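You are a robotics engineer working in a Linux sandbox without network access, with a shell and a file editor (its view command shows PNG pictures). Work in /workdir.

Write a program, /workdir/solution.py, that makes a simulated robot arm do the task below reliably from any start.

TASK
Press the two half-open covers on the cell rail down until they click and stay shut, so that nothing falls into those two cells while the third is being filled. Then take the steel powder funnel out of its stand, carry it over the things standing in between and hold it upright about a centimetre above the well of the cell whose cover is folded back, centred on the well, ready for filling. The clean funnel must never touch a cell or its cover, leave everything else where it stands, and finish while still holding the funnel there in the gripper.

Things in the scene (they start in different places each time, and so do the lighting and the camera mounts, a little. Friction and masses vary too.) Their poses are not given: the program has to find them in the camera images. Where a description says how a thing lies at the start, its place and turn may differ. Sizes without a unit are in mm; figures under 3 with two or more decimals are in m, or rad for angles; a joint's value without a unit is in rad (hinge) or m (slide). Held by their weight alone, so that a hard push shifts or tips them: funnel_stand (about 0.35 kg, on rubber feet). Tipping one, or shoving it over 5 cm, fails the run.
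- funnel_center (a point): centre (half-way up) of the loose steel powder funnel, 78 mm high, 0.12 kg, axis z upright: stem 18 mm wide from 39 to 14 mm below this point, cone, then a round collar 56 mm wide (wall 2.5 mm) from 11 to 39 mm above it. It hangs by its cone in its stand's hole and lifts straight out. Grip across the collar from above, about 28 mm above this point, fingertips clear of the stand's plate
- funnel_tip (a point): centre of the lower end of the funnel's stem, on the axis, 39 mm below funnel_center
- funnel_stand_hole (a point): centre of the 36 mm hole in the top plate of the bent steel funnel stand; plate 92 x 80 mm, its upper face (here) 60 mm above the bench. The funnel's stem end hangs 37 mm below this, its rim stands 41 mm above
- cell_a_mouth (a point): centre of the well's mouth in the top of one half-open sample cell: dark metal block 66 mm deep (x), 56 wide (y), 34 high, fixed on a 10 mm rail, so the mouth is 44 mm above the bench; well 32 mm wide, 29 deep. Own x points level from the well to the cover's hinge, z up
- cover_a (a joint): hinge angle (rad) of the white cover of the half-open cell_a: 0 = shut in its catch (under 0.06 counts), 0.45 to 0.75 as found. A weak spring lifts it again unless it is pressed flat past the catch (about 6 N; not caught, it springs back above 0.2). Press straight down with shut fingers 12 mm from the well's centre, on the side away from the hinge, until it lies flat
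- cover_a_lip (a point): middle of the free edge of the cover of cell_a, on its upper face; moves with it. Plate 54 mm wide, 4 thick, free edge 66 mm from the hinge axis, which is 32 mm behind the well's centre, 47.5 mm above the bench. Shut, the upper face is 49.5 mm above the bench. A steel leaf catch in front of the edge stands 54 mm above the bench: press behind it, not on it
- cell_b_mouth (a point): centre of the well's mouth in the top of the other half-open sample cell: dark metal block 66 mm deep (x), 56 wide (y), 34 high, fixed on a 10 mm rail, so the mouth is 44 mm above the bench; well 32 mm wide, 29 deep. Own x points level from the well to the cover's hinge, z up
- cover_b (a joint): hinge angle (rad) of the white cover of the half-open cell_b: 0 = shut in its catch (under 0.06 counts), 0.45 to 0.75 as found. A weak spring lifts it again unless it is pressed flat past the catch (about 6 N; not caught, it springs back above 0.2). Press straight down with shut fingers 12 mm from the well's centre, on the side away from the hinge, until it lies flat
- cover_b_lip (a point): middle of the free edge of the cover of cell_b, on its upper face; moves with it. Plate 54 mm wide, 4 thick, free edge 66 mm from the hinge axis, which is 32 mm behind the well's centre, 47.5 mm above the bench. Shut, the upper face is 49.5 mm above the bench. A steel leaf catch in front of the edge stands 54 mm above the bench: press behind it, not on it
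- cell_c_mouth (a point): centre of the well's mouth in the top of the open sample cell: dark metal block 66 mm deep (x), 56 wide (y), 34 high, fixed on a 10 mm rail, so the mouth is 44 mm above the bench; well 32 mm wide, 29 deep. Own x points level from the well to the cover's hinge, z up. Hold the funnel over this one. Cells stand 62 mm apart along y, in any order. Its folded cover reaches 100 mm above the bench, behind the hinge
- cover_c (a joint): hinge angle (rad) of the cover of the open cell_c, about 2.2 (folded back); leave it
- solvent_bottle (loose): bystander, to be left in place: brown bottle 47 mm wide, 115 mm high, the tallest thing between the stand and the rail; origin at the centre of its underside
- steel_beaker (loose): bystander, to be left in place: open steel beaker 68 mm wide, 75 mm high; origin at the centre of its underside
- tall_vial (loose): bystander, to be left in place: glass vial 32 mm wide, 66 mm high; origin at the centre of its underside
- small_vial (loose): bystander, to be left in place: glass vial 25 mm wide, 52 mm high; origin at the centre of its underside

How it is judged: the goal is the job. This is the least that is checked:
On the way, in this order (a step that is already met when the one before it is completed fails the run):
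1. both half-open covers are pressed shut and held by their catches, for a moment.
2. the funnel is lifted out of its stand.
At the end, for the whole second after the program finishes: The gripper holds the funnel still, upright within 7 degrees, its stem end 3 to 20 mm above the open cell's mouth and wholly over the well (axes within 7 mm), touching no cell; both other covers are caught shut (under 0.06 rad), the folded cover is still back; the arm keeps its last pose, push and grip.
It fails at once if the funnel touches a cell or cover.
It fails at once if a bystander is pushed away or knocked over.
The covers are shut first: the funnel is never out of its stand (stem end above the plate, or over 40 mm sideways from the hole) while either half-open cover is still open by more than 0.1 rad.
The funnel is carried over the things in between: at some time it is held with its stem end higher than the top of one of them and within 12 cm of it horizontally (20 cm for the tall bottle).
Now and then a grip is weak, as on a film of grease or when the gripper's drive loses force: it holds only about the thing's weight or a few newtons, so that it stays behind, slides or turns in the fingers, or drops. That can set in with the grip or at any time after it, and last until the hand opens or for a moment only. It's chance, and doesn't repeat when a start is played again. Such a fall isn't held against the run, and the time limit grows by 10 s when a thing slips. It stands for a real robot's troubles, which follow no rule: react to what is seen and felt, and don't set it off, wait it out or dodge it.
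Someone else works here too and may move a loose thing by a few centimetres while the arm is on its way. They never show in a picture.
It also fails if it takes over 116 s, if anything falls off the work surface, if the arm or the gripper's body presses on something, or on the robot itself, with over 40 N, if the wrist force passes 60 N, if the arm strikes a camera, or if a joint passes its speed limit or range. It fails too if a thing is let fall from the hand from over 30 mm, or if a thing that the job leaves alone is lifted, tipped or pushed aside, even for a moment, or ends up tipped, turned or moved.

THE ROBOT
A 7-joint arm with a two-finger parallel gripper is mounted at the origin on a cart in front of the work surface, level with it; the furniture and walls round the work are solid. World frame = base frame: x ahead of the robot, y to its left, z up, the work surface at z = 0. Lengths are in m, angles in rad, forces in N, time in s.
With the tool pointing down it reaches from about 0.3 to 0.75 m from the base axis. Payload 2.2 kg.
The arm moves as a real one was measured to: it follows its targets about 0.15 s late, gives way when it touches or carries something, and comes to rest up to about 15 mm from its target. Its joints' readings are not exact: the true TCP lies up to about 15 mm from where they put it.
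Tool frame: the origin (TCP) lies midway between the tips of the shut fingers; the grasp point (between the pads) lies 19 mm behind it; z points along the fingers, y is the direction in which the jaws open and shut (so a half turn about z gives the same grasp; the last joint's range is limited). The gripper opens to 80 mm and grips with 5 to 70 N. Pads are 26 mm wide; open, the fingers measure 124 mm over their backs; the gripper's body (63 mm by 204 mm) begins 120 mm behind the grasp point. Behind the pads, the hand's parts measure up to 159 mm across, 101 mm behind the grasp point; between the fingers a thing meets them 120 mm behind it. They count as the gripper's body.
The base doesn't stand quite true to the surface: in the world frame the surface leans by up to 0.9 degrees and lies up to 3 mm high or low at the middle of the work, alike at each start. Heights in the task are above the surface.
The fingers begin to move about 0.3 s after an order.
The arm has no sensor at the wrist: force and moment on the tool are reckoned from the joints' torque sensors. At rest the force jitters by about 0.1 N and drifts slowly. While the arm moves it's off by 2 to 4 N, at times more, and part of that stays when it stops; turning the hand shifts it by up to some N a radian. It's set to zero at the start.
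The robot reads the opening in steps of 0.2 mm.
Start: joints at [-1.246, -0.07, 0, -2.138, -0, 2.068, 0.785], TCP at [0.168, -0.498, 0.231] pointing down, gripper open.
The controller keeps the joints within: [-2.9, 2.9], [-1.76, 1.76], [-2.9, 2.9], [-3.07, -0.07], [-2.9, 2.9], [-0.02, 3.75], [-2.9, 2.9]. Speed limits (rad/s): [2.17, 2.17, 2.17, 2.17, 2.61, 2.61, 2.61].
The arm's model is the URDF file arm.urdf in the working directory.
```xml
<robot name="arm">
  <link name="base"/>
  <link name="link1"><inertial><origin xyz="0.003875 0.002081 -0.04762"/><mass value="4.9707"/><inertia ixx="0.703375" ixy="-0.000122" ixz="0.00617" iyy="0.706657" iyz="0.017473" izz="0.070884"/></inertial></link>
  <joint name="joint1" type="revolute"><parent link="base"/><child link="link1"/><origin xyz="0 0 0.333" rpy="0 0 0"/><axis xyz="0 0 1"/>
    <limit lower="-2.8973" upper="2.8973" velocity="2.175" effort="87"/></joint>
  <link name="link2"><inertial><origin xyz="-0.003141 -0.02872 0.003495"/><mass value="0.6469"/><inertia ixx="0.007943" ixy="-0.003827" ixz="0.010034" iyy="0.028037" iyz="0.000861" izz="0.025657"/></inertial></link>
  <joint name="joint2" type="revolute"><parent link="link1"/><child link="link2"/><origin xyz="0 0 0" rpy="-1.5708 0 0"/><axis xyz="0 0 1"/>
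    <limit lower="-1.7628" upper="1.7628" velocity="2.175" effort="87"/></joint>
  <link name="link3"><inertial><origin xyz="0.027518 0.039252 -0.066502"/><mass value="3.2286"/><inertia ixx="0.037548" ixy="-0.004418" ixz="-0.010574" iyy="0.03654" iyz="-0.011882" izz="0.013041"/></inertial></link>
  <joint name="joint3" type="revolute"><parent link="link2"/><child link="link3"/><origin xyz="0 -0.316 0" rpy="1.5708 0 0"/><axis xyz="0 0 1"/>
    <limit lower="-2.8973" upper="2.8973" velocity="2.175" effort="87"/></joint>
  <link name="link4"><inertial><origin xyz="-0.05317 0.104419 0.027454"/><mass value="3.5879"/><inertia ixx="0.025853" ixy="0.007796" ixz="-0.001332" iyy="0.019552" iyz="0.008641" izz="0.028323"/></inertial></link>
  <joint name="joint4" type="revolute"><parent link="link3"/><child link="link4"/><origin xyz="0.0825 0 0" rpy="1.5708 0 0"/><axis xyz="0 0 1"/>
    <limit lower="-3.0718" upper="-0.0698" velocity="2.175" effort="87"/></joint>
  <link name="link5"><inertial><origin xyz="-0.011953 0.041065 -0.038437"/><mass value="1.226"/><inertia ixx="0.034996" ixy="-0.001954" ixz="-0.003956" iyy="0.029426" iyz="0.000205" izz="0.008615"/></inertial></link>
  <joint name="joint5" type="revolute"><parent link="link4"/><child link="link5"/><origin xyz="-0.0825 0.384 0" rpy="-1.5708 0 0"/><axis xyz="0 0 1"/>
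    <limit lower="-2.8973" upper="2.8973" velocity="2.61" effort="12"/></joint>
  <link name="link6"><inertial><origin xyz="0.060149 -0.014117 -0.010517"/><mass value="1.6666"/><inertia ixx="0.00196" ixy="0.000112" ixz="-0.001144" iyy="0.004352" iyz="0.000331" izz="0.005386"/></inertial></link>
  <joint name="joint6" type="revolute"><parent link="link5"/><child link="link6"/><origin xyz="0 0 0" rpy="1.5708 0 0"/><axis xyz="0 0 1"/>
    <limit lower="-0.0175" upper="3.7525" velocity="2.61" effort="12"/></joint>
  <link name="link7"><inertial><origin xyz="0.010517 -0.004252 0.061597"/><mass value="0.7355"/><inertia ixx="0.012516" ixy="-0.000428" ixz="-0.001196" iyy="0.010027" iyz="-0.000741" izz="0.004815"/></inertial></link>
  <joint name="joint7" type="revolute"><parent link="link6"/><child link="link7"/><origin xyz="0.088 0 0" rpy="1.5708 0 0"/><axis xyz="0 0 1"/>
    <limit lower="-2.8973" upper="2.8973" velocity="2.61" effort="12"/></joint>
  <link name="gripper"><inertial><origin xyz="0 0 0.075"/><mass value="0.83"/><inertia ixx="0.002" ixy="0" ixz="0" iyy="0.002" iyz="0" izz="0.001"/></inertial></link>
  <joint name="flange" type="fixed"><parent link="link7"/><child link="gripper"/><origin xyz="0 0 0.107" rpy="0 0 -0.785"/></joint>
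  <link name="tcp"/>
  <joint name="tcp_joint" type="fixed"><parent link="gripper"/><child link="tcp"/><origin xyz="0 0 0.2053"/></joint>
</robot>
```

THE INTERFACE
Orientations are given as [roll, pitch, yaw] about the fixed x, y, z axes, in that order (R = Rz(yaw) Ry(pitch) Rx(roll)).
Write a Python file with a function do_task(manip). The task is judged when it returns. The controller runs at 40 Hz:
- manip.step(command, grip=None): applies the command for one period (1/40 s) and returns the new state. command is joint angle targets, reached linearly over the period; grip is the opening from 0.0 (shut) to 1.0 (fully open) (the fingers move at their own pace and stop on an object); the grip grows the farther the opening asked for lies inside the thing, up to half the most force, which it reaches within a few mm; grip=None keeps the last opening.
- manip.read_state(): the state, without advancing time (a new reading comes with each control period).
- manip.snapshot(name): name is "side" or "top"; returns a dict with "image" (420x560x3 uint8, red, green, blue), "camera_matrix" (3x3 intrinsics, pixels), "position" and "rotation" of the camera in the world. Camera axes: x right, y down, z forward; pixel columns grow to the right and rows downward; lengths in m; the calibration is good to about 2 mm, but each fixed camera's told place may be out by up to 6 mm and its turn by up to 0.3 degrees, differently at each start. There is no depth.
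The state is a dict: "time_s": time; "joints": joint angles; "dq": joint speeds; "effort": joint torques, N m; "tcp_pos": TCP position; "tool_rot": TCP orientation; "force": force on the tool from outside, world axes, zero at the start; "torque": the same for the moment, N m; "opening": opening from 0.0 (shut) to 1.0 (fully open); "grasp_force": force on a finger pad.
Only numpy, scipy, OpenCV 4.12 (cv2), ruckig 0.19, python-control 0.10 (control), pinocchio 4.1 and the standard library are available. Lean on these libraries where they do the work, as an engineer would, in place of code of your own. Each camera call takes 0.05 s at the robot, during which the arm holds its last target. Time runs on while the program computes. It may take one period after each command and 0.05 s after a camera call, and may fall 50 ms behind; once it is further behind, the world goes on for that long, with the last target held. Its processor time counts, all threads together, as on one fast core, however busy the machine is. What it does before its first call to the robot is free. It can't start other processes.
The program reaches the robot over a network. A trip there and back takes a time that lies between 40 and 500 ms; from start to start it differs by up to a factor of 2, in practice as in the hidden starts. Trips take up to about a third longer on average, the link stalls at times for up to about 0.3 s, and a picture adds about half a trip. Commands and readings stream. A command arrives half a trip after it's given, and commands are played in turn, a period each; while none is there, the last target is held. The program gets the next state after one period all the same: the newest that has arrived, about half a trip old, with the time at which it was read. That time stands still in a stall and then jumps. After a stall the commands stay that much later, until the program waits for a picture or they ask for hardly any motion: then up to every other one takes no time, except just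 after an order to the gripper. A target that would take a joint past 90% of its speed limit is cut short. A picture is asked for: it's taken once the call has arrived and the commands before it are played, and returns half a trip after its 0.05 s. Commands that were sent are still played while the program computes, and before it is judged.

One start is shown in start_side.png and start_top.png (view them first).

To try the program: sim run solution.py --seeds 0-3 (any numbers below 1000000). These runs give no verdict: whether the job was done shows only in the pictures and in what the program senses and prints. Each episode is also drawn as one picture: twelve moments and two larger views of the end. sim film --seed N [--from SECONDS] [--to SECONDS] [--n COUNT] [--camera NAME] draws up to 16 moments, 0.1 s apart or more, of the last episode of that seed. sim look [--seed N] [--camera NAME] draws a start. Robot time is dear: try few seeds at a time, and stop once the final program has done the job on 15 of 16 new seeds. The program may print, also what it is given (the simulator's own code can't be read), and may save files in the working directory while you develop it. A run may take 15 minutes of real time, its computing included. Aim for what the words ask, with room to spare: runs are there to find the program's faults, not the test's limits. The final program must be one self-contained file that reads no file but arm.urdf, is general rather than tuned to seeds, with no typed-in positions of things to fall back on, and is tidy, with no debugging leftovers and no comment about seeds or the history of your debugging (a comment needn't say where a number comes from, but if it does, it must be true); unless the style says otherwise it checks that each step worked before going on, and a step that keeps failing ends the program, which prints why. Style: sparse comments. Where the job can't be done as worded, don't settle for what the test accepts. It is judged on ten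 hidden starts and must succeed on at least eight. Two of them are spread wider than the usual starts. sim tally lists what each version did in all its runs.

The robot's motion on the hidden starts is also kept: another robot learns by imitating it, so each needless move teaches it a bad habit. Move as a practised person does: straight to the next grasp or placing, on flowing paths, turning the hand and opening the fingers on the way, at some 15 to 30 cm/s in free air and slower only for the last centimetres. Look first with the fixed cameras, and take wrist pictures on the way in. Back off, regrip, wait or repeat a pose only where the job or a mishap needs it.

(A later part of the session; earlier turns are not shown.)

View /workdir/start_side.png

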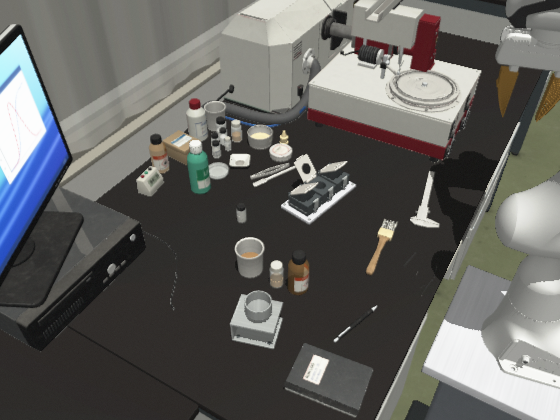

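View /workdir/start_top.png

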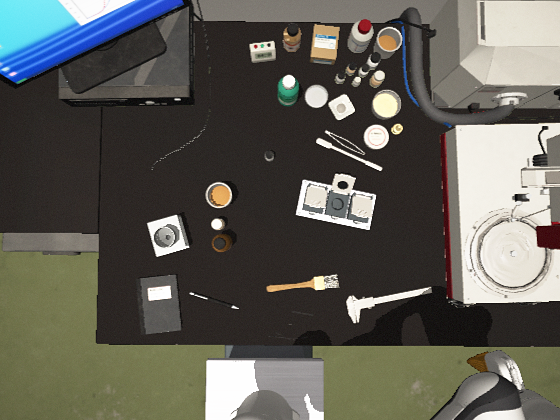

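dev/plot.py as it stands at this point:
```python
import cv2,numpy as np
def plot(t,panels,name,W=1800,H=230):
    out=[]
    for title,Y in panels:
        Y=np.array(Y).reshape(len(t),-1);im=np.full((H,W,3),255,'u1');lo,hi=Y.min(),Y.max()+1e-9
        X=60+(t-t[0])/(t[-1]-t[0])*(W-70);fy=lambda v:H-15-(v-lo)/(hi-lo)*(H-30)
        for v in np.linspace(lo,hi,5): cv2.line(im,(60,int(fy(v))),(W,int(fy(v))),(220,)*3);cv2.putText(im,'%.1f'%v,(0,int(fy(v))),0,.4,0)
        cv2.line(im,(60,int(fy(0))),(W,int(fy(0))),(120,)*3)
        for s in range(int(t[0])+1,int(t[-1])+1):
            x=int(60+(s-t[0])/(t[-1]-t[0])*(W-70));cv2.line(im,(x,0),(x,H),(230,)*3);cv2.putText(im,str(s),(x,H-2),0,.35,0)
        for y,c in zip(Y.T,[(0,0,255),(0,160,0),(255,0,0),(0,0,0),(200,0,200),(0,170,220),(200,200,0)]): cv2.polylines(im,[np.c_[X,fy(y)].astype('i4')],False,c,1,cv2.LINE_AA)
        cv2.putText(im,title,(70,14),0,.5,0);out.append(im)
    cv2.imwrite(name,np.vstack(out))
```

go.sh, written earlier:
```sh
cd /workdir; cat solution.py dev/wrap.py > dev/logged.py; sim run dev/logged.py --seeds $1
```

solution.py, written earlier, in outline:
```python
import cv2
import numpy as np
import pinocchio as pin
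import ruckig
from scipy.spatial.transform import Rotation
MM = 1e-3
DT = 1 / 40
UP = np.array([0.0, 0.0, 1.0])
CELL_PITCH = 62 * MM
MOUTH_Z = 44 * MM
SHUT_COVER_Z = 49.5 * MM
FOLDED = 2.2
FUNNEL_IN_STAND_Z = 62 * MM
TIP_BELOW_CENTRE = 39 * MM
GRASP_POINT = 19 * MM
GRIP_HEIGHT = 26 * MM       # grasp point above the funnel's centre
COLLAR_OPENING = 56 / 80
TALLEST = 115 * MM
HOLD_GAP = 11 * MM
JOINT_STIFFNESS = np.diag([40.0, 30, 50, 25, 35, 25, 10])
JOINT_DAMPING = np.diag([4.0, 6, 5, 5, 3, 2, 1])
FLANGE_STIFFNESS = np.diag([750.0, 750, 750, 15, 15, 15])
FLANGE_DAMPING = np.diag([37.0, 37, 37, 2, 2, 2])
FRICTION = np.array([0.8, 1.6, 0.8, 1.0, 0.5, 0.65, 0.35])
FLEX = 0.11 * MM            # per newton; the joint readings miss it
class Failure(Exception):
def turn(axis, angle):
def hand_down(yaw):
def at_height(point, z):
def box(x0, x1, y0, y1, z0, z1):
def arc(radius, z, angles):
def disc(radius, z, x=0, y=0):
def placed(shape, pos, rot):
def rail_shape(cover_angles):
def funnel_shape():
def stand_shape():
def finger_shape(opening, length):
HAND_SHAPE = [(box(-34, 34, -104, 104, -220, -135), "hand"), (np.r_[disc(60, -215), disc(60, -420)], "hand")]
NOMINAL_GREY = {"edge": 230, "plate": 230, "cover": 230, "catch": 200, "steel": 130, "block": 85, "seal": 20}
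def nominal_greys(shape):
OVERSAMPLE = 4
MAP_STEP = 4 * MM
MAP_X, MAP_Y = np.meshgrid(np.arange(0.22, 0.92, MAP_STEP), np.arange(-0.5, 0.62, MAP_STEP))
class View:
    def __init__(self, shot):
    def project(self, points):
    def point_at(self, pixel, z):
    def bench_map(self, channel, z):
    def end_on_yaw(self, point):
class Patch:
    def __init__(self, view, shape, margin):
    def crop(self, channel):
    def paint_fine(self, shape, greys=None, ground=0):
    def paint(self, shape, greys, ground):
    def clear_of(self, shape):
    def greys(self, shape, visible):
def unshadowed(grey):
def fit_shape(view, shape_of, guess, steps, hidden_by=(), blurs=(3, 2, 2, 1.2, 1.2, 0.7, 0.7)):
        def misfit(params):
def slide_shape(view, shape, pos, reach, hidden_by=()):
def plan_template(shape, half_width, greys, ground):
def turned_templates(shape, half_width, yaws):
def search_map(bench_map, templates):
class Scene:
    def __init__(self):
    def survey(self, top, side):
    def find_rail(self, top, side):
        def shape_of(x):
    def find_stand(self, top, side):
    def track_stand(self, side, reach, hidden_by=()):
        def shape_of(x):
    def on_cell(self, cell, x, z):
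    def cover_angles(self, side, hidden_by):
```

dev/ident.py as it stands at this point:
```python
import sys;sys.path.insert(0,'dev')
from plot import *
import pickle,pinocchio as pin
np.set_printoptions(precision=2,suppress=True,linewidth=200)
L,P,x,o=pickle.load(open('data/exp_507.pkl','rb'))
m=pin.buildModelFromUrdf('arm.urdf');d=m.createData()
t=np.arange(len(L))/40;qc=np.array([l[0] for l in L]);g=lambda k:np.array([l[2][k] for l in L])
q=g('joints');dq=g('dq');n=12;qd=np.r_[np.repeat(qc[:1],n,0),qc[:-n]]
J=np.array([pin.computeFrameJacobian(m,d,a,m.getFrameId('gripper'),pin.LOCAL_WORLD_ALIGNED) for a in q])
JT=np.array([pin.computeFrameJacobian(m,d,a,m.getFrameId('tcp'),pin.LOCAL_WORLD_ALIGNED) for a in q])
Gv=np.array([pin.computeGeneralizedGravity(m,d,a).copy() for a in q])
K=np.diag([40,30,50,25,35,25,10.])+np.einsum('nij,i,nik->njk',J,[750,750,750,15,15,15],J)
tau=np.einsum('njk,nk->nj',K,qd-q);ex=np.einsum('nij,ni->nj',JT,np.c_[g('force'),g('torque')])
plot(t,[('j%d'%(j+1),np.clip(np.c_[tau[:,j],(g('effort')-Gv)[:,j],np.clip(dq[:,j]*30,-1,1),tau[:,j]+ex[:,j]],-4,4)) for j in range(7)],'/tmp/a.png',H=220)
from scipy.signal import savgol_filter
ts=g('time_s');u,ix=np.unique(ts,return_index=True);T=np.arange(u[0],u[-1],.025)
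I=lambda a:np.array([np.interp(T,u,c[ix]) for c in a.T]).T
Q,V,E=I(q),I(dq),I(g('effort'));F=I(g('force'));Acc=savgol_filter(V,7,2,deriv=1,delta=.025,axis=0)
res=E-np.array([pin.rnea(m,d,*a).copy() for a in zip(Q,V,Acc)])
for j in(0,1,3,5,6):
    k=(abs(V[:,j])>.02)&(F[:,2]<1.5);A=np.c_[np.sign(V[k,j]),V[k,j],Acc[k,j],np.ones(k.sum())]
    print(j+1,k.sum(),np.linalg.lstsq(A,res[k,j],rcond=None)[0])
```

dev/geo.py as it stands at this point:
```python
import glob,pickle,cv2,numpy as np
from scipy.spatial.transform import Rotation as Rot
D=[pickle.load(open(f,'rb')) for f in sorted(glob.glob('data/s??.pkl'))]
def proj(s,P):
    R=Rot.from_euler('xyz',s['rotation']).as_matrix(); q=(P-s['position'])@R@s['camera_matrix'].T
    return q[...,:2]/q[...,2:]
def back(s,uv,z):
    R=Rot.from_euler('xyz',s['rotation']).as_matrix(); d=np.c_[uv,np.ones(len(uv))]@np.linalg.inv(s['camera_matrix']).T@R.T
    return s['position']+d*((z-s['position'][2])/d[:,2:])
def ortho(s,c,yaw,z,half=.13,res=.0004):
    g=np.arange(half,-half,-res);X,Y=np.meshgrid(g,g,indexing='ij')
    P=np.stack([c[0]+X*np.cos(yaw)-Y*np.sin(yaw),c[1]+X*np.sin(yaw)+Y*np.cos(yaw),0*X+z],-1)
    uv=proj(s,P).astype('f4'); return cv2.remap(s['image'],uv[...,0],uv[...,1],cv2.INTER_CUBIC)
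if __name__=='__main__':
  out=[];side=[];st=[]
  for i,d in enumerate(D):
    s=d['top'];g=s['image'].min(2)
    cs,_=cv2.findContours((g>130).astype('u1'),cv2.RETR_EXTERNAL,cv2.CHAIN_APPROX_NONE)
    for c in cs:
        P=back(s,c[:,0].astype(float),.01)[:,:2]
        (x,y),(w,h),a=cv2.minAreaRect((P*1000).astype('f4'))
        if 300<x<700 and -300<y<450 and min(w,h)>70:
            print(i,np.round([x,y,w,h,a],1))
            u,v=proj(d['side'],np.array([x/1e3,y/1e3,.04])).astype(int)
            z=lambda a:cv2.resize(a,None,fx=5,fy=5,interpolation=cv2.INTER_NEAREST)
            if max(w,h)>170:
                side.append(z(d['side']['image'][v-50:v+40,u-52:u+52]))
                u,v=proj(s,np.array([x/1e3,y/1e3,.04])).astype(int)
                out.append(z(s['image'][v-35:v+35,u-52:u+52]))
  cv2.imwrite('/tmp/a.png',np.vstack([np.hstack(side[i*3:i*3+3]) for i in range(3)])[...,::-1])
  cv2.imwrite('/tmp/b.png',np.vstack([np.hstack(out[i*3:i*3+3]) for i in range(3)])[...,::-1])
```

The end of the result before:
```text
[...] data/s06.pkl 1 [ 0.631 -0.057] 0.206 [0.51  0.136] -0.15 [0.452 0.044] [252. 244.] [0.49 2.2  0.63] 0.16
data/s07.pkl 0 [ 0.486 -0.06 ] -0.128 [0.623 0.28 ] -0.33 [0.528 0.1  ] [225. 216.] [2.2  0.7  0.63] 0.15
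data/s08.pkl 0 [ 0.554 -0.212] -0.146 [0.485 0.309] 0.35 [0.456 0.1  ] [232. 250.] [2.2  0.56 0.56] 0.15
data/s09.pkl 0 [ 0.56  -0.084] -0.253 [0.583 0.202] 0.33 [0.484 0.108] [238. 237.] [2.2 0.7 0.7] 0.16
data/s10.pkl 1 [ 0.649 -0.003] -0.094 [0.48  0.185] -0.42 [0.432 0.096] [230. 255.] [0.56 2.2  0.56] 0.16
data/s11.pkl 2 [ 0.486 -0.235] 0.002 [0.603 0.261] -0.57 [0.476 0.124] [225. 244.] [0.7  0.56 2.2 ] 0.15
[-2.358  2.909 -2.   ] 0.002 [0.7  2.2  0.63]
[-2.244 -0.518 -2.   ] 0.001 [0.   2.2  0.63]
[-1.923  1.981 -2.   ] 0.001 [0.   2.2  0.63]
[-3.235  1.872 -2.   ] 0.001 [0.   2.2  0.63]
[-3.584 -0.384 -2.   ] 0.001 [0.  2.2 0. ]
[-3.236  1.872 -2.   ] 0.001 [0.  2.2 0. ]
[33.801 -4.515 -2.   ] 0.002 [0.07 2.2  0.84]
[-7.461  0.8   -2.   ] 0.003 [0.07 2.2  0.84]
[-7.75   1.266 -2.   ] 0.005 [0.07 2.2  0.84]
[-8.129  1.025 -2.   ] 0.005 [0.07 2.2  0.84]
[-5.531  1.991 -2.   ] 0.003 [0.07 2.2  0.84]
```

```bash
cd /workdir; bash dev/go.sh 0-1
cat > dev/show.py <<'E'
import sys,glob,os;sys.path[:0]=['.','dev']
from solution import *;from plot import plot
import pickle
fs=sys.argv[1:] or sorted(glob.glob('data/run_*'),key=os.path.getmtime)[-1:]
L,P=pickle.load(open(fs[0],'rb'))
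t=np.arange(len(L))/40;p=np.array([l[2] for l in L]);q=np.array([l[1] for l in L]);g=lambda k:np.array([l[4][k] for l in L])
n=min(range(4,24),key=lambda n:np.abs(g('tcp_pos')[n:]-p[:-n]).mean());sh=lambda a:np.r_[np.repeat(a[:1],n,0),a[:-n]];print('lag',n)
plot(t,[('z',np.c_[p[:,2],g('tcp_pos')[:,2]]*1e3),('v',np.linalg.norm(np.gradient(p,axis=0),axis=1)*4000),('err',np.clip((g('tcp_pos')-sh(p))*1e3,-10,10)),('qerr mrad',np.clip((g('joints')-sh(q))*1e3,-20,20)),('F',g('force')),('grip',np.c_[g('grasp_force'),g('opening')*40])],'/tmp/a.png',H=200)
ims=[]
for nme,d,st,i,off in P[2:]:
    v=View(d);u,w=v.project(st['tcp_pos']+off).astype(int)
    ims.append(cv2.resize(cv2.getRectSubPix(v.image,(90,100),(float(u),float(w))),None,fx=5,fy=5,interpolation=cv2.INTER_CUBIC)[...,::-1])
while len(ims)%4: ims.append(ims[0]*0)
cv2.imwrite('/tmp/b.png',np.vstack([np.hstack(ims[i:i+4]) for i in range(0,len(ims),4)]))
E
python3 dev/show.py
```

View /tmp/a.png

View /tmp/b.png

```text
seed 0: ran (31.37 s, 0.33 s of it while the program computed)
  peaks (forces smoothed over 0.04 s; joint_speed as a share of its limit): {'wrist_N': 36.01, 'joint_speed': 0.34}
  printed:
      5.7 s  pressed cover 0 with 26 N, hand offset [ -6.   12.6 -10.4] mm
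      9.4 s  pressed cover 2 with 23 N, hand offset [-8.2 19.7 -4.5] mm
     11.0 s  cover angles [0.28 2.2  0.  ], hand offset [-9.8 18.9 -4.5] mm
     14.6 s  pressed cover 0 with 24 N, hand offset [-9.6 18.5 -4.8] mm
     16.2 s  cover angles [0.  2.2 0. ], hand offset [-7.2 21.  -4.8] mm
     19.7 s  stand shift [0.7 0.3 0. ], hand offset [-14.9  11.3  -4.8] mm
     21.8 s  gripped 0.656 35.0 N, off [-1.5 -0.2 -2.4]
     23.6 s  hold [2. 0. 0.] score 0.73, hand offset [-14.5  10.8  -4.8] mm 35.0 N
     27.5 s  hold [ 2.  -0.6  0. ] score 0.57, hand offset [-9.3 17.7 -4.8] mm 35.0 N
     27.5 s  stem end off by [-3.3 -2.6 18.1] mm, leaning 0.4 degrees
     28.8 s  hold [ 1.4 -1.2  0. ] score 0.60, hand offset [-9.3 17.7 -4.8] mm 35.0 N
     28.8 s  stem end off by [-2.2  1.4 -4.3] mm, leaning 0.4 degrees
     29.9 s  hold [ 2.6 -1.4  0. ] score 0.59, hand offset [-9.8 17.4 -4.8] mm 35.0 N
     29.9 s  stem end off by [ 0.3 -0.3 -2.6] mm, leaning 0.2 degrees
    /workdir/data/run_1909_14354.pkl
seed 1: ran (23.37 s, 0.22 s of it while the program computed)
  peaks (forces smoothed over 0.04 s; joint_speed as a share of its limit): {'wrist_N': 33.55, 'joint_speed': 0.44}
  printed:
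      5.4 s  pressed cover 0 with 41 N, hand offset [-4.9  2.6 -5.3] mm
      8.0 s  pressed cover 1 with 18 N, hand offset [ -2.8  -4.  -11.2] mm
      9.5 s  cover angles [0.  0.  2.2], hand offset [ -3.2  -3.2 -11.2] mm
     12.5 s  stand shift [ 0.9 -0.1  0. ], hand offset [ -7.2  -2.5 -11.2] mm
     14.4 s  gripped 0.669 35.0 N, off [-2.1 -1.5 -2. ]
     16.0 s  hold [  4.    4.6 -15. ] score 0.69, hand offset [ -6.4  -2.8 -11.2] mm 35.0 N
     19.0 s  hold [ 3.4  1.6 15. ] score 0.52, hand offset [ -5.1  -3.2 -11.2] mm 35.0 N
     19.0 s  stem end off by [-2.3  0.5 19. ] mm, leaning 1.1 degrees
     20.1 s  hold [3.4 2.8 0. ] score 0.55, hand offset [ -5.6  -3.4 -11.2] mm 35.0 N
     20.1 s  stem end off by [-2.  -0.8 -5.9] mm, leaning 1.4 degrees
     21.0 s  hold [4.8 6.  0. ] score 0.53, hand offset [ -5.5  -5.3 -11.2] mm 35.0 N
     21.0 s  stem end off by [-1.9 -3.1 -6.8] mm, leaning 0.5 degrees
     21.9 s  hold [4.6 4.6 0. ] score 0.52, hand offset [ -5.3  -4.2 -11.2] mm 35.0 N
     21.9 s  stem end off by [-0.2  1.1 -2.5] mm, leaning 0.2 degrees
    /workdir/data/run_1881_14336.pkl
seed 0 drawn, picture: /workdir/pics/film_15_0.png
seed 1 drawn, picture: /workdir/pics/film_15_1.png
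2 run
lag 16
```

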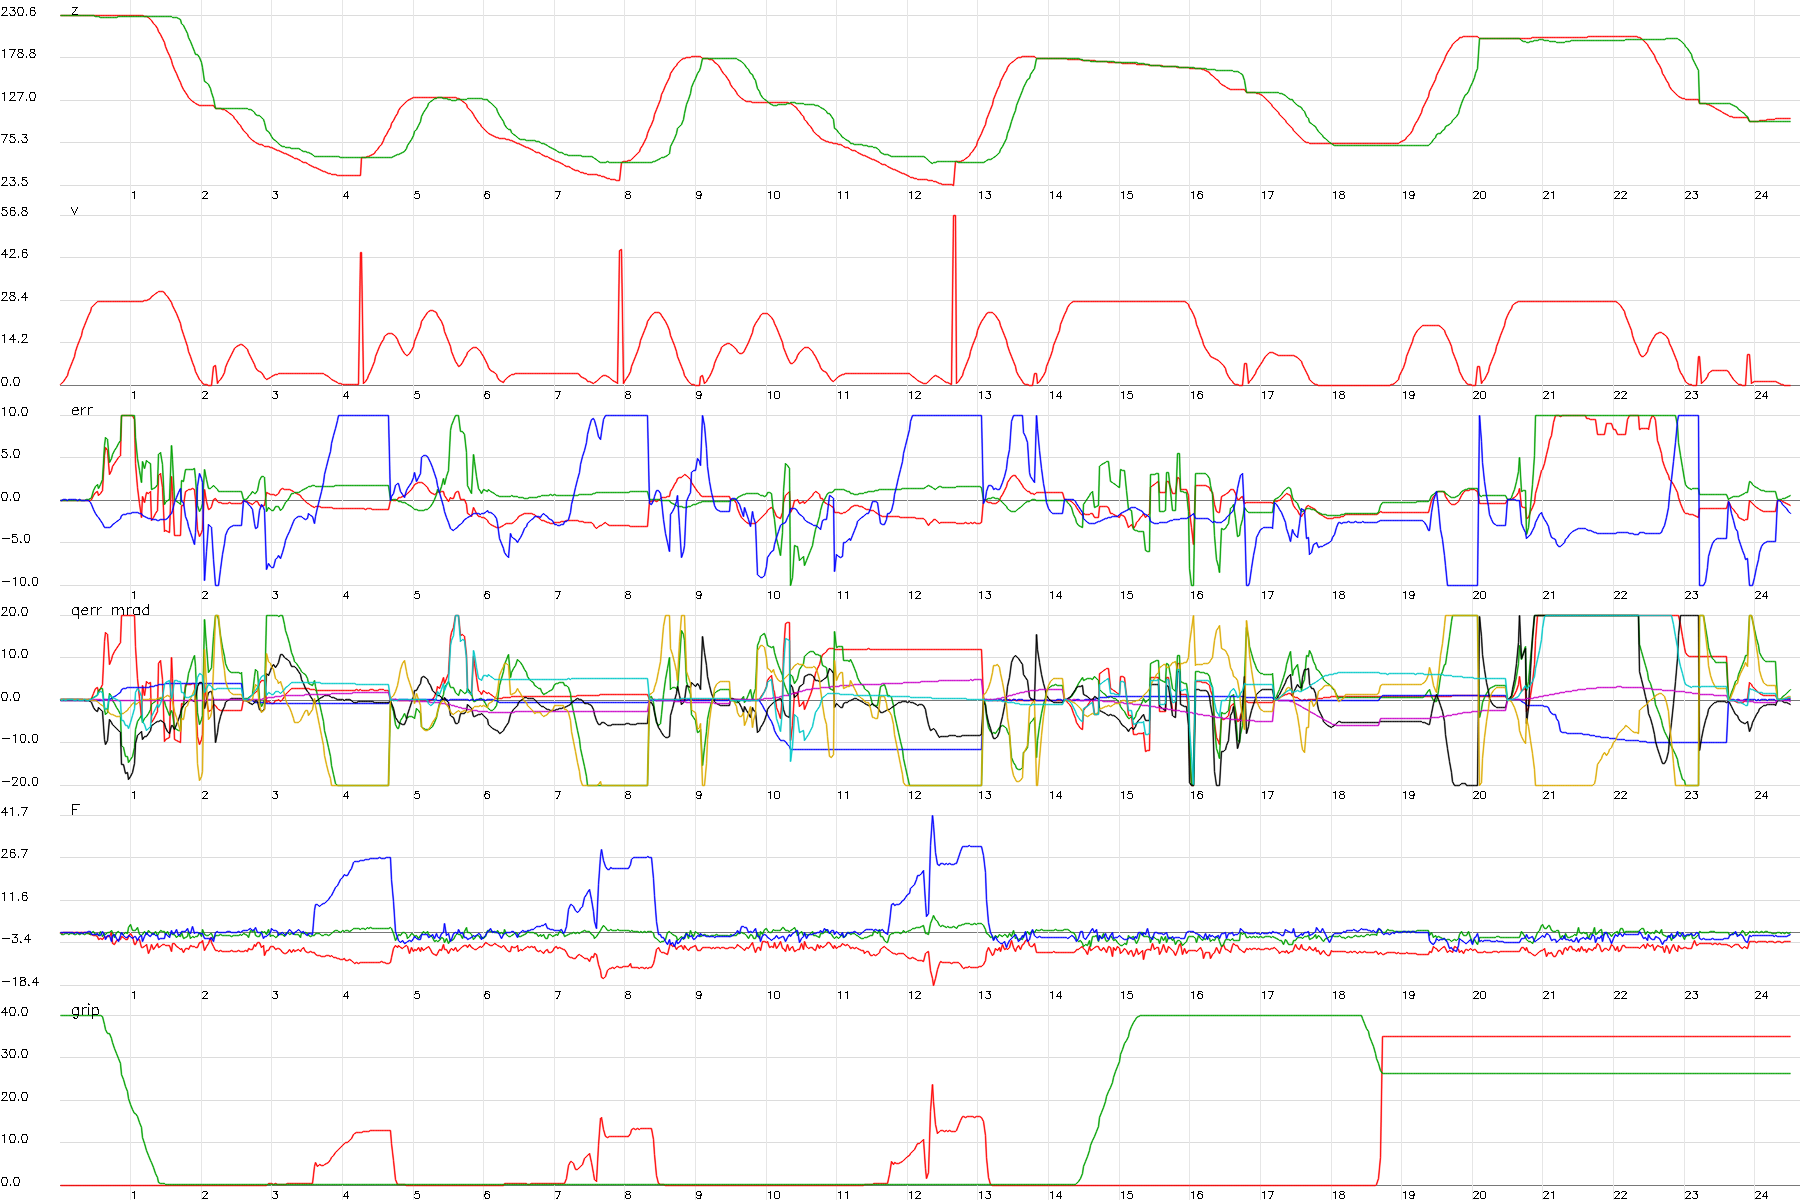

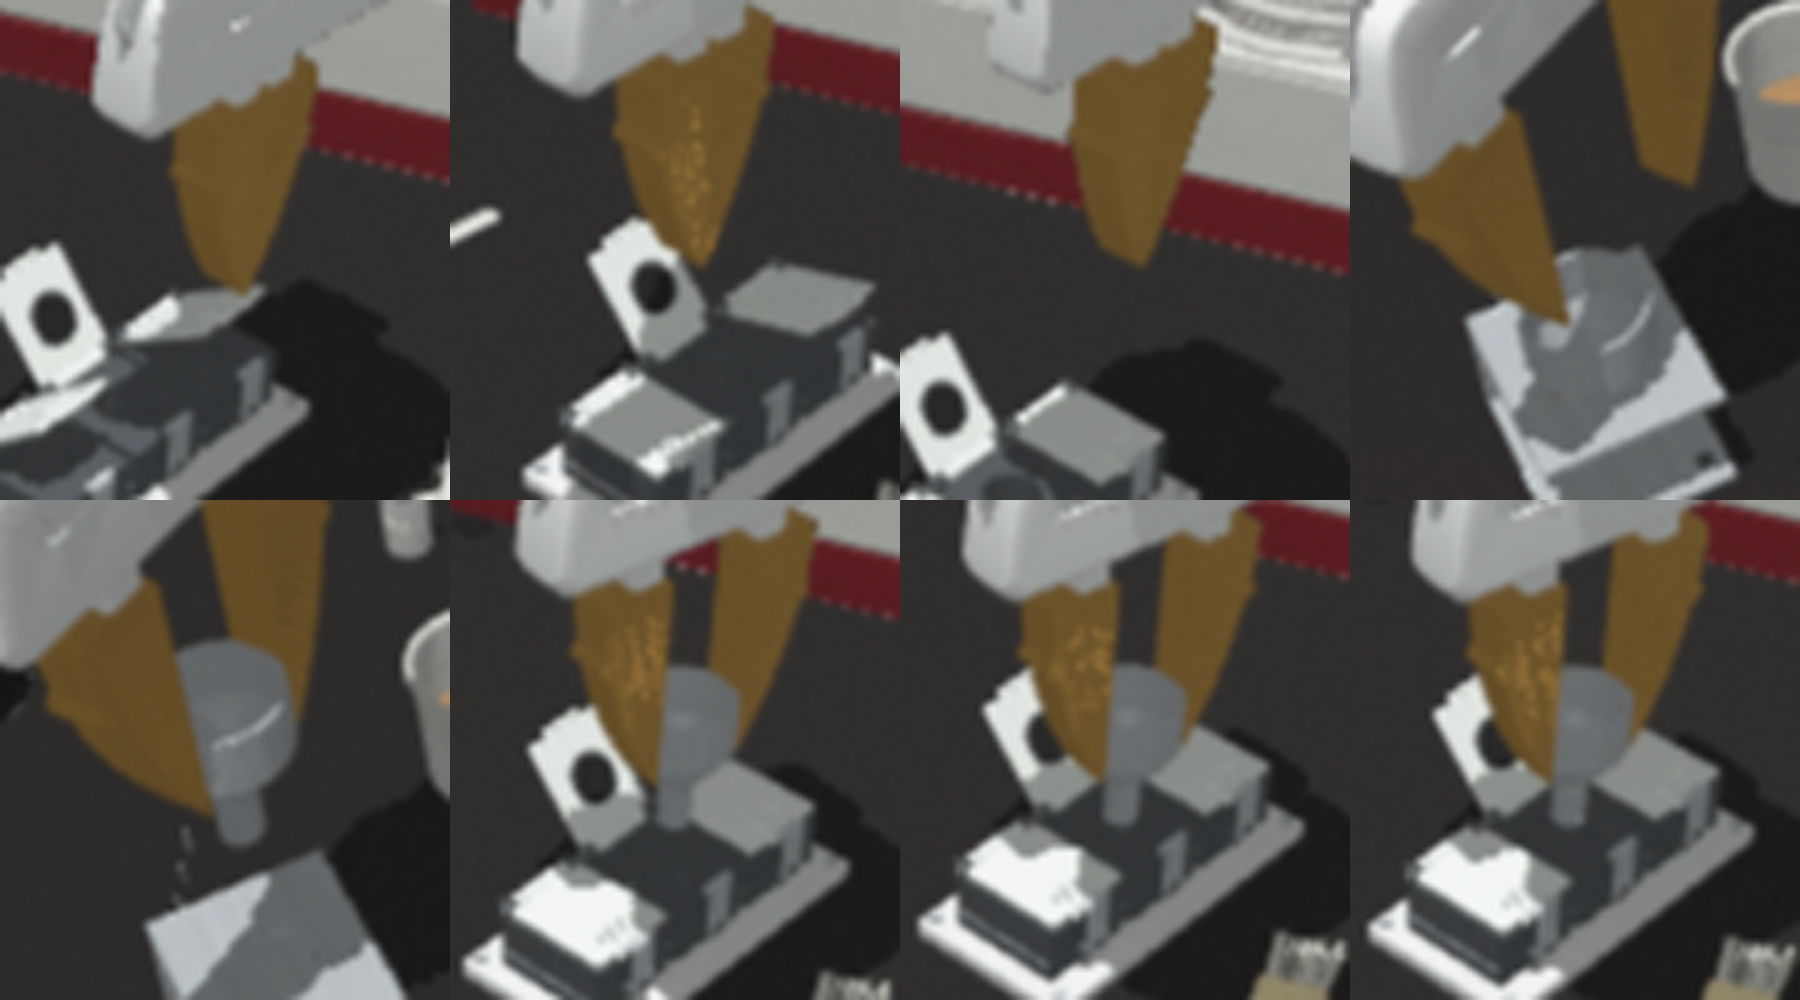

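```bash
cd /workdir; cat > dev/an.py <<'E'
import sys,glob,os;sys.path[:0]=['.','dev']
from solution import *
import pickle
np.set_printoptions(precision=2,suppress=True,linewidth=200)
class M:
    def read_state(s): return dict(joints=np.zeros(7),tcp_pos=np.zeros(3),tool_rot=np.zeros(3))
a=Arm(M())
for f in sys.argv[1:]:
    L,P=pickle.load(open(f,'rb'));print(f)
    for n,d,st,i,off in P[2:]:
        q=np.array([l[1] for l in L[:i]]);s=np.sign(q[-1]-q[-14])
        print((st['tcp_pos']-L[i-1][2])*1e3,'tau',a.gains(st['joints'])[0]@(L[i-1][0]-st['joints']),s.astype(int),np.abs(st['dq']).max().round(3))
    last=None
    for l in L:
        st=l[4]
        if st['opening']<.1 and st['tcp_pos'][2]<.066 and st['time_s']!=last and int(round(st['time_s']*40))%2==0 and abs(st['dq']).max()>.004: print('   %.2f'%st['time_s'],st['tcp_pos']*1e3,st['force'],st['torque'],round(st['grasp_force'],1))
        last=st['time_s']
E
python3 dev/an.py data/run_*
```

```text
data/run_1881_14336.pkl
[-0.26  0.71 -2.97] tau [ 0.71  0.21 -0.4  -0.13 -0.03  0.83 -0.39] [ 1  1  0 -1 -1  1 -1] 0.004
[ 0.38 -0.12 -1.43] tau [ 0.48 -2.16 -0.54  1.45  0.22 -0.71  0.  ] [-1 -1  0  1  1 -1 -1] 0.005
[-0.74 -0.85 -3.24] tau [ 1.17 -0.39 -0.23  0.18 -0.52  1.02  0.29] [ 1  1  0 -1 -1  1  1] 0.001
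[ 0.08 -0.28 -3.5 ] tau [-0.08 -3.65  0.05  2.24 -0.2  -0.48 -0.44] [ 1 -1  0  1  1 -1 -1] 0.002
[-1.12  0.84 -6.  ] tau [-0.88 -1.09  0.17  0.84 -0.55  1.04  0.04] [-1  1  0 -1 -1  1  1] 0.002
[-0.03 -0.63 -4.7 ] tau [-1.12 -0.73 -0.08  1.83  0.89  0.99 -0.44] [-1  1  0  1  1  1 -1] 0.003
[-2.88 -0.57 -3.58] tau [ 0.35 -3.12  0.1   0.58  0.63  1.1  -0.39] [ 1 -1  0 -1  1  1 -1] 0.005
[-0.03  0.02 -3.84] tau [ 0.62 -3.25 -0.04  1.8   0.61 -0.56  0.31] [ 1 -1  0  1  1 -1  1] 0.003
   4.56 [ 466.07 -182.92   65.16] [1.38 5.27 0.21] [0.08 0.09 0.46] 0.3
   4.60 [ 465.7  -182.81   63.44] [0.97 4.4  1.75] [-0.02 -0.03  0.39] 0.3
   4.66 [ 465.25 -182.7    60.85] [0.67 4.19 1.49] [-0.03 -0.03  0.39] 0.3
   4.70 [ 465.09 -182.68   59.06] [-0.27  4.83  6.19] [0.01 0.28 0.44] 3.4
   4.75 [ 465.22 -182.87   58.39] [-1.69  7.22 11.75] [0.55 1.07 0.5 ] 5.7
   4.81 [ 465.21 -182.88   58.4 ] [-1.08  7.08 11.6 ] [0.5  0.91 0.53] 5.5
   4.84 [ 465.19 -182.86   58.39] [-0.8   6.72 12.16] [0.49 0.85 0.51] 5.3
   4.91 [ 465.13 -182.85   58.24] [-1.25  6.41 13.65] [0.5  0.89 0.46] 6.1
   4.95 [ 465.11 -182.84   58.09] [-1.2   6.1  15.23] [0.55 1.02 0.45] 7.0
   5.00 [ 465.09 -182.83   57.9 ] [-2.15  5.92 17.59] [0.61 1.19 0.41] 8.1
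   5.05 [ 465.08 -182.83   57.75] [-2.27  6.72 20.  ] [0.7  1.3  0.46] 9.0
   5.11 [ 465.06 -182.82   57.57] [-2.58  6.99 22.56] [0.77 1.44 0.47] 10.1
   5.16 [ 465.05 -182.82   57.44] [-2.87  7.51 24.91] [0.84 1.54 0.51] 11.1
   5.21 [ 465.03 -182.81   57.3 ] [-3.1   7.91 27.17] [0.93 1.69 0.52] 12.1
   5.25 [ 464.89 -182.77   57.03] [0.6  5.5  9.06] [-0.05  0.36  0.55] 1.9
   5.31 [ 464.19 -182.55   52.27] [ 0.66  7.08 17.63] [0.33 0.02 0.53] 9.3
   5.36 [ 464.78 -182.92   50.34] [-10.7    9.72  40.92] [1.69 3.73 0.51] 21.0
   5.39 [ 465.1  -183.13   51.5 ] [-8.8   9.77 29.78] [1.72 3.33 0.52] 13.8
   5.45 [ 464.49 -182.9    51.99] [-3.11  7.27 22.72] [1.12 1.05 0.37] 10.6
   5.61 [ 464.53 -182.9    51.96] [-2.86  7.51 23.31] [1.14 1.18 0.4 ] 10.7
   5.66 [ 464.52 -182.89   51.67] [-3.65  7.78 26.22] [1.2  1.29 0.4 ] 12.4
   5.71 [ 464.61 -182.94   51.81] [-3.49  7.45 24.36] [1.21 1.38 0.37] 11.8
   5.76 [ 464.66 -182.96   52.86] [-0.94  6.72 14.79] [1.   0.76 0.35] 6.7
   5.80 [ 464.5  -182.9    54.12] [1.84 4.88 2.91] [ 0.51 -0.08  0.3 ] 1.2
   5.85 [ 464.56 -182.95   55.75] [ 1.13  3.35 -0.8 ] [0.06 0.   0.29] 0.0
   5.91 [ 464.69 -183.01   59.11] [ 0.91  6.39 -1.99] [0.13 0.09 0.53] 0.0
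   5.96 [ 465.08 -183.18   64.35] [-0.16  5.26 -2.59] [0.15 0.17 0.4 ] 0.0
   7.61 [ 460.69 -115.36   65.03] [1.31 5.91 0.89] [0.12 0.05 0.5 ] 0.3
   7.66 [ 460.58 -115.34   62.82] [2.42 4.06 1.18] [0.06 0.01 0.4 ] 0.3
   7.71 [ 460.52 -115.31   60.64] [2.85 5.42 2.52] [ 0.08 -0.06  0.5 ] 0.5
   7.76 [ 460.53 -115.32   59.01] [ 0.63  5.09 14.59] [0.25 0.85 0.5 ] 6.3
   7.81 [ 460.58 -115.32   58.99] [-0.23  5.56 14.65] [0.3 1.1 0.5] 5.5
   7.95 [ 460.48 -115.3    58.89] [ 0.08  4.68 15.51] [0.26 0.98 0.44] 6.2
   8.05 [ 460.43 -115.29   58.53] [-1.08  5.21 20.16] [0.37 1.28 0.44] 8.4
   8.16 [ 460.39 -115.28   58.2 ] [-1.57  6.31 24.79] [0.52 1.62 0.5 ] 10.5
   8.21 [ 460.06 -115.2    57.43] [ 1.23  5.65 10.71] [0.14 0.46 0.54] 3.0
   8.26 [ 459.46 -115.06   53.62] [-0.02  4.38  6.76] [ 0.14 -0.06  0.34] 2.8
   8.31 [ 459.96 -115.17   50.29] [-9.23  5.39 40.24] [0.94 3.32 0.33] 21.4
   8.36 [ 460.37 -115.31   51.57] [-10.42   4.98  28.44] [0.96 3.64 0.28] 13.8
   8.44 [ 459.8  -115.11   54.56] [ 0.53  5.5  -0.82] [0.25 0.24 0.43] 0.3
   8.45 [ 459.8  -115.09   54.83] [ 0.89  5.4  -1.78] [0.16 0.2  0.43] 0.0
   8.50 [ 460.04 -115.1    56.94] [ 1.36  4.89 -0.78] [0.09 0.01 0.41] 0.0
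   8.51 [ 460.09 -115.1    57.43] [ 0.94  4.95 -1.34] [0.12 0.06 0.43] 0.0
data/run_1909_14354.pkl
[-0.33  0.99 -2.96] tau [ 0.66  0.2  -0.43 -0.05 -0.03  0.87 -0.4 ] [ 1  1  0 -1 -1  1 -1] 0.001
[ 0.29 -0.18 -1.45] tau [ 0.57 -2.2  -0.78  1.46  0.5  -0.69 -0.05] [-1 -1  0  1  1 -1 -1] 0.004
[ 0.84 -0.03 -1.68] tau [-0.93 -2.35 -0.17  1.44 -0.63 -0.72  0.3 ] [ 1 -1  0  1 -1 -1  1] 0.002
[-0.34 -1.5  -3.27] tau [ 1.04 -0.38  0.01  0.17  0.73  1.    0.25] [ 1  1  0 -1  1  1 -1] 0.003
[-0.47  0.48 -2.98] tau [-0.89 -3.29 -0.46  2.1  -0.29 -0.51  0.04] [-1 -1  0  1 -1 -1  1] 0.003
[-0.99  0.64 -4.53] tau [-1.22 -0.56  0.02  0.51  0.27  0.96 -0.44] [-1  1  0 -1  1  1 -1] 0.002
[-1.35  1.02 -4.88] tau [ 0.53 -0.72 -0.2   0.71  0.41  1.01  0.3 ] [ 1  1  0 -1  1  1  1] 0.003
[-0.11  0.53 -2.83] tau [-0.65 -2.93 -0.43  1.8   0.48 -0.39 -0.25] [-1 -1  0  1  1 -1 -1] 0.003
   4.89 [ 455.72 -267.4    65.86] [-5.89  0.03  0.08] [-0.06  1.07  0.26] 0.3
   4.94 [ 455.23 -267.12   63.75] [-6.51  0.33 -0.55] [-0.07  1.2   0.3 ] 0.3
   4.96 [ 455.07 -267.03   62.97] [-6.76 -0.38 -0.94] [-0.21  1.23  0.29] 0.3
   4.99 [ 454.82 -266.89   61.43] [-6.43 -1.11 -0.14] [-0.25  1.19  0.27] 0.3
   5.09 [ 454.63 -266.92   58.35] [-7.48 -0.13 10.23] [0.25 1.76 0.21] 5.2
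   5.14 [ 454.63 -266.95   58.37] [-8.08 -0.31  9.4 ] [0.19 1.82 0.21] 4.7
   5.19 [ 454.61 -266.94   58.35] [-8.17 -0.88 10.51] [0.15 1.84 0.22] 4.5
   5.21 [ 454.58 -266.92   58.33] [-8.16 -0.69 10.27] [0.15 1.81 0.23] 4.8
   5.26 [ 454.54 -266.9    58.21] [-8.06 -0.87 11.7 ] [0.15 1.82 0.22] 5.3
   5.29 [ 454.52 -266.89   58.08] [-8.21 -0.38 12.94] [0.24 1.85 0.22] 5.9
   5.34 [ 454.5  -266.88   57.89] [-8.64  0.35 14.49] [0.42 2.03 0.25] 7.0
   5.40 [ 454.48 -266.86   57.7 ] [-8.93  0.77 16.68] [0.53 2.14 0.23] 8.1
   5.44 [ 454.46 -266.86   57.58] [-9.32  0.27 18.79] [0.48 2.23 0.21] 8.9
   5.49 [ 454.45 -266.85   57.44] [-9.21  0.56 20.5 ] [0.62 2.34 0.22] 9.8
   5.50 [ 454.45 -266.84   57.41] [-9.58  0.77 20.37] [0.64 2.37 0.21] 10.0
   5.55 [ 454.42 -266.83   57.27] [-9.64  0.97 22.87] [0.75 2.47 0.21] 10.9
   5.61 [ 454.41 -266.83   57.13] [-10.47   1.55  24.84] [0.88 2.69 0.24] 11.9
   5.70 [ 454.41 -266.82   57.07] [-10.84   1.56  25.28] [0.87 2.74 0.23] 12.3
   6.16 [ 454.44 -266.84   57.49] [-8.63  1.4  19.01] [0.73 2.19 0.24] 9.7
   6.25 [ 454.5  -266.89   60.24] [-5.21 -1.25 -1.73] [-0.32  0.93  0.17] 0.2
   6.31 [ 454.82 -267.08   62.91] [-5.58  0.19 -2.81] [-0.06  0.98  0.24] 0.0
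   8.49 [ 484.78 -136.67   65.69] [-4.96 -0.72  0.99] [-0.09  0.92  0.18] 0.3
   8.54 [ 484.85 -136.68   63.66] [-5.23  0.64  0.78] [0.11 0.97 0.22] 0.3
   8.59 [ 484.93 -136.7    61.71] [-5.83 -0.36 -0.05] [-0.09  1.07  0.22] 0.3
   8.61 [ 484.95 -136.71   61.06] [-5.79 -1.18  0.04] [-0.22  1.04  0.2 ] 0.3
   8.66 [ 485.03 -136.72   59.36] [-8.48 -0.38  8.16] [0.14 1.86 0.25] 4.6
   8.80 [ 484.91 -136.64   58.83] [-7.81  0.04  8.68] [0.17 1.8  0.24] 4.3
   8.89 [ 484.87 -136.62   58.44] [-8.95  0.91 12.7 ] [0.38 2.1  0.26] 6.3
   8.91 [ 484.87 -136.61   58.38] [-8.9   0.47 13.43] [0.33 2.12 0.24] 6.6
   8.95 [ 484.86 -136.6    58.24] [-9.99  0.41 15.19] [0.31 2.34 0.27] 7.4
   9.01 [ 484.53 -136.5    57.21] [-8.52 -1.02  7.42] [-0.05  1.76  0.27] 2.8
   9.06 [ 484.05 -136.33   54.1 ] [-7.5  -1.22  1.61] [-0.29  1.16  0.28] 0.9
   9.11 [ 484.44 -136.36   50.77] [-13.21   0.85  27.15] [0.63 3.43 0.25] 15.8
   9.16 [ 484.75 -136.4    51.13] [-16.21   2.62  25.79] [0.98 4.46 0.28] 13.1
   9.21 [ 484.55 -136.35   51.51] [-13.35   0.97  22.35] [0.59 3.32 0.24] 11.2
   9.45 [ 484.45 -136.31   51.45] [-11.94   0.91  22.9 ] [0.55 3.02 0.25] 11.5
   9.60 [ 484.36 -136.28   51.05] [-12.27   0.65  26.58] [0.54 3.12 0.24] 13.2
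   9.89 [ 484.4  -136.31   52.53] [-9.54 -1.77 13.33] [-0.05  2.08  0.23] 7.2
   9.95 [ 484.43 -136.31   54.79] [-5.32 -2.66 -0.45] [-0.53  0.76  0.17] 0.4
   9.99 [ 484.79 -136.41   56.68] [-6.82 -2.94 -1.76] [-0.6   1.19  0.22] 0.0
   10.01 [ 484.84 -136.42   57.67] [-7.41 -2.26 -3.17] [-0.51  1.33  0.25] 0.0
   10.06 [ 484.91 -136.43   62.02] [-4.92  0.55 -2.47] [-0.02  0.93  0.22] 0.0
   13.60 [ 453.47 -261.01   62.09] [-5.26 -1.44  1.34] [-0.21  0.91  0.17] 0.3
   13.64 [ 453.45 -261.     60.36] [-5.74 -3.33 -0.47] [-0.6   1.08  0.16] 0.3
   13.69 [ 453.43 -260.99   58.69] [-7.04 -0.34 10.13] [0.17 1.73 0.2 ] 5.5
   13.74 [ 453.46 -261.05   58.63] [-7.18 -0.17 10.25] [0.3  1.85 0.17] 4.8
   13.84 [ 453.37 -260.99   58.56] [-7.21 -0.04 10.55] [0.27 1.76 0.17] 5.4
   13.89 [ 453.33 -260.97   58.48] [-7.24  0.78 11.63] [0.43 1.77 0.2 ] 5.7
   13.94 [ 453.3  -260.95   58.3 ] [-8.66  0.56 13.46] [0.42 2.05 0.23] 6.7
   13.95 [ 453.29 -260.95   58.26] [-8.88  0.8  14.09] [0.47 2.08 0.24] 6.9
   14.00 [ 453.28 -260.94   58.09] [-8.59  1.5  16.52] [0.67 2.15 0.23] 8.0
   14.10 [ 453.24 -260.92   57.8 ] [-9.76  2.02 20.44] [0.86 2.44 0.24] 9.8
   14.15 [ 453.21 -260.91   57.66] [-10.12   2.66  22.14] [1.   2.57 0.25] 10.8
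   14.19 [ 453.   -260.81   57.13] [-7.26 -0.06 10.72] [0.28 1.67 0.21] 3.9
   14.24 [ 452.41 -260.52   53.45] [-6.61 -0.67  7.04] [-0.11  1.06  0.23] 3.0
   14.29 [ 452.84 -260.78   50.05] [-16.01   5.21  41.71] [1.95 4.3  0.28] 23.6
   14.34 [ 453.1  -260.99   51.38] [-16.29   4.81  28.41] [1.86 4.39 0.26] 14.4
   14.39 [ 452.66 -260.72   51.65] [-10.77   2.57  23.99] [0.98 2.55 0.21] 12.5
   14.41 [ 452.7  -260.74   51.64] [-10.05   2.13  24.53] [0.98 2.5  0.19] 12.8
   14.70 [ 452.65 -260.73   51.15] [-11.28   2.75  28.93] [1.2  2.9  0.22] 15.2
   15.04 [ 452.72 -260.75   51.92] [-9.9   1.37 21.2 ] [0.83 2.41 0.22] 11.6
   15.09 [ 452.44 -260.59   53.96] [-5.1  -0.63  3.69] [-0.08  0.69  0.22] 1.7
   15.11 [ 452.39 -260.55   54.62] [-6.48 -1.61  0.18] [-0.35  1.2   0.24] 0.0
   15.16 [ 452.26 -260.49   56.43] [-7.55 -2.23 -2.82] [-0.51  1.35  0.24] 0.0
   15.19 [ 452.35 -260.54   58.29] [-5.45 -0.83 -1.18] [-0.21  0.96  0.19] 0.0
   15.24 [ 452.67 -260.69   62.93] [-5.16 -0.71 -3.41] [-0.25  0.98  0.19] 0.0
```

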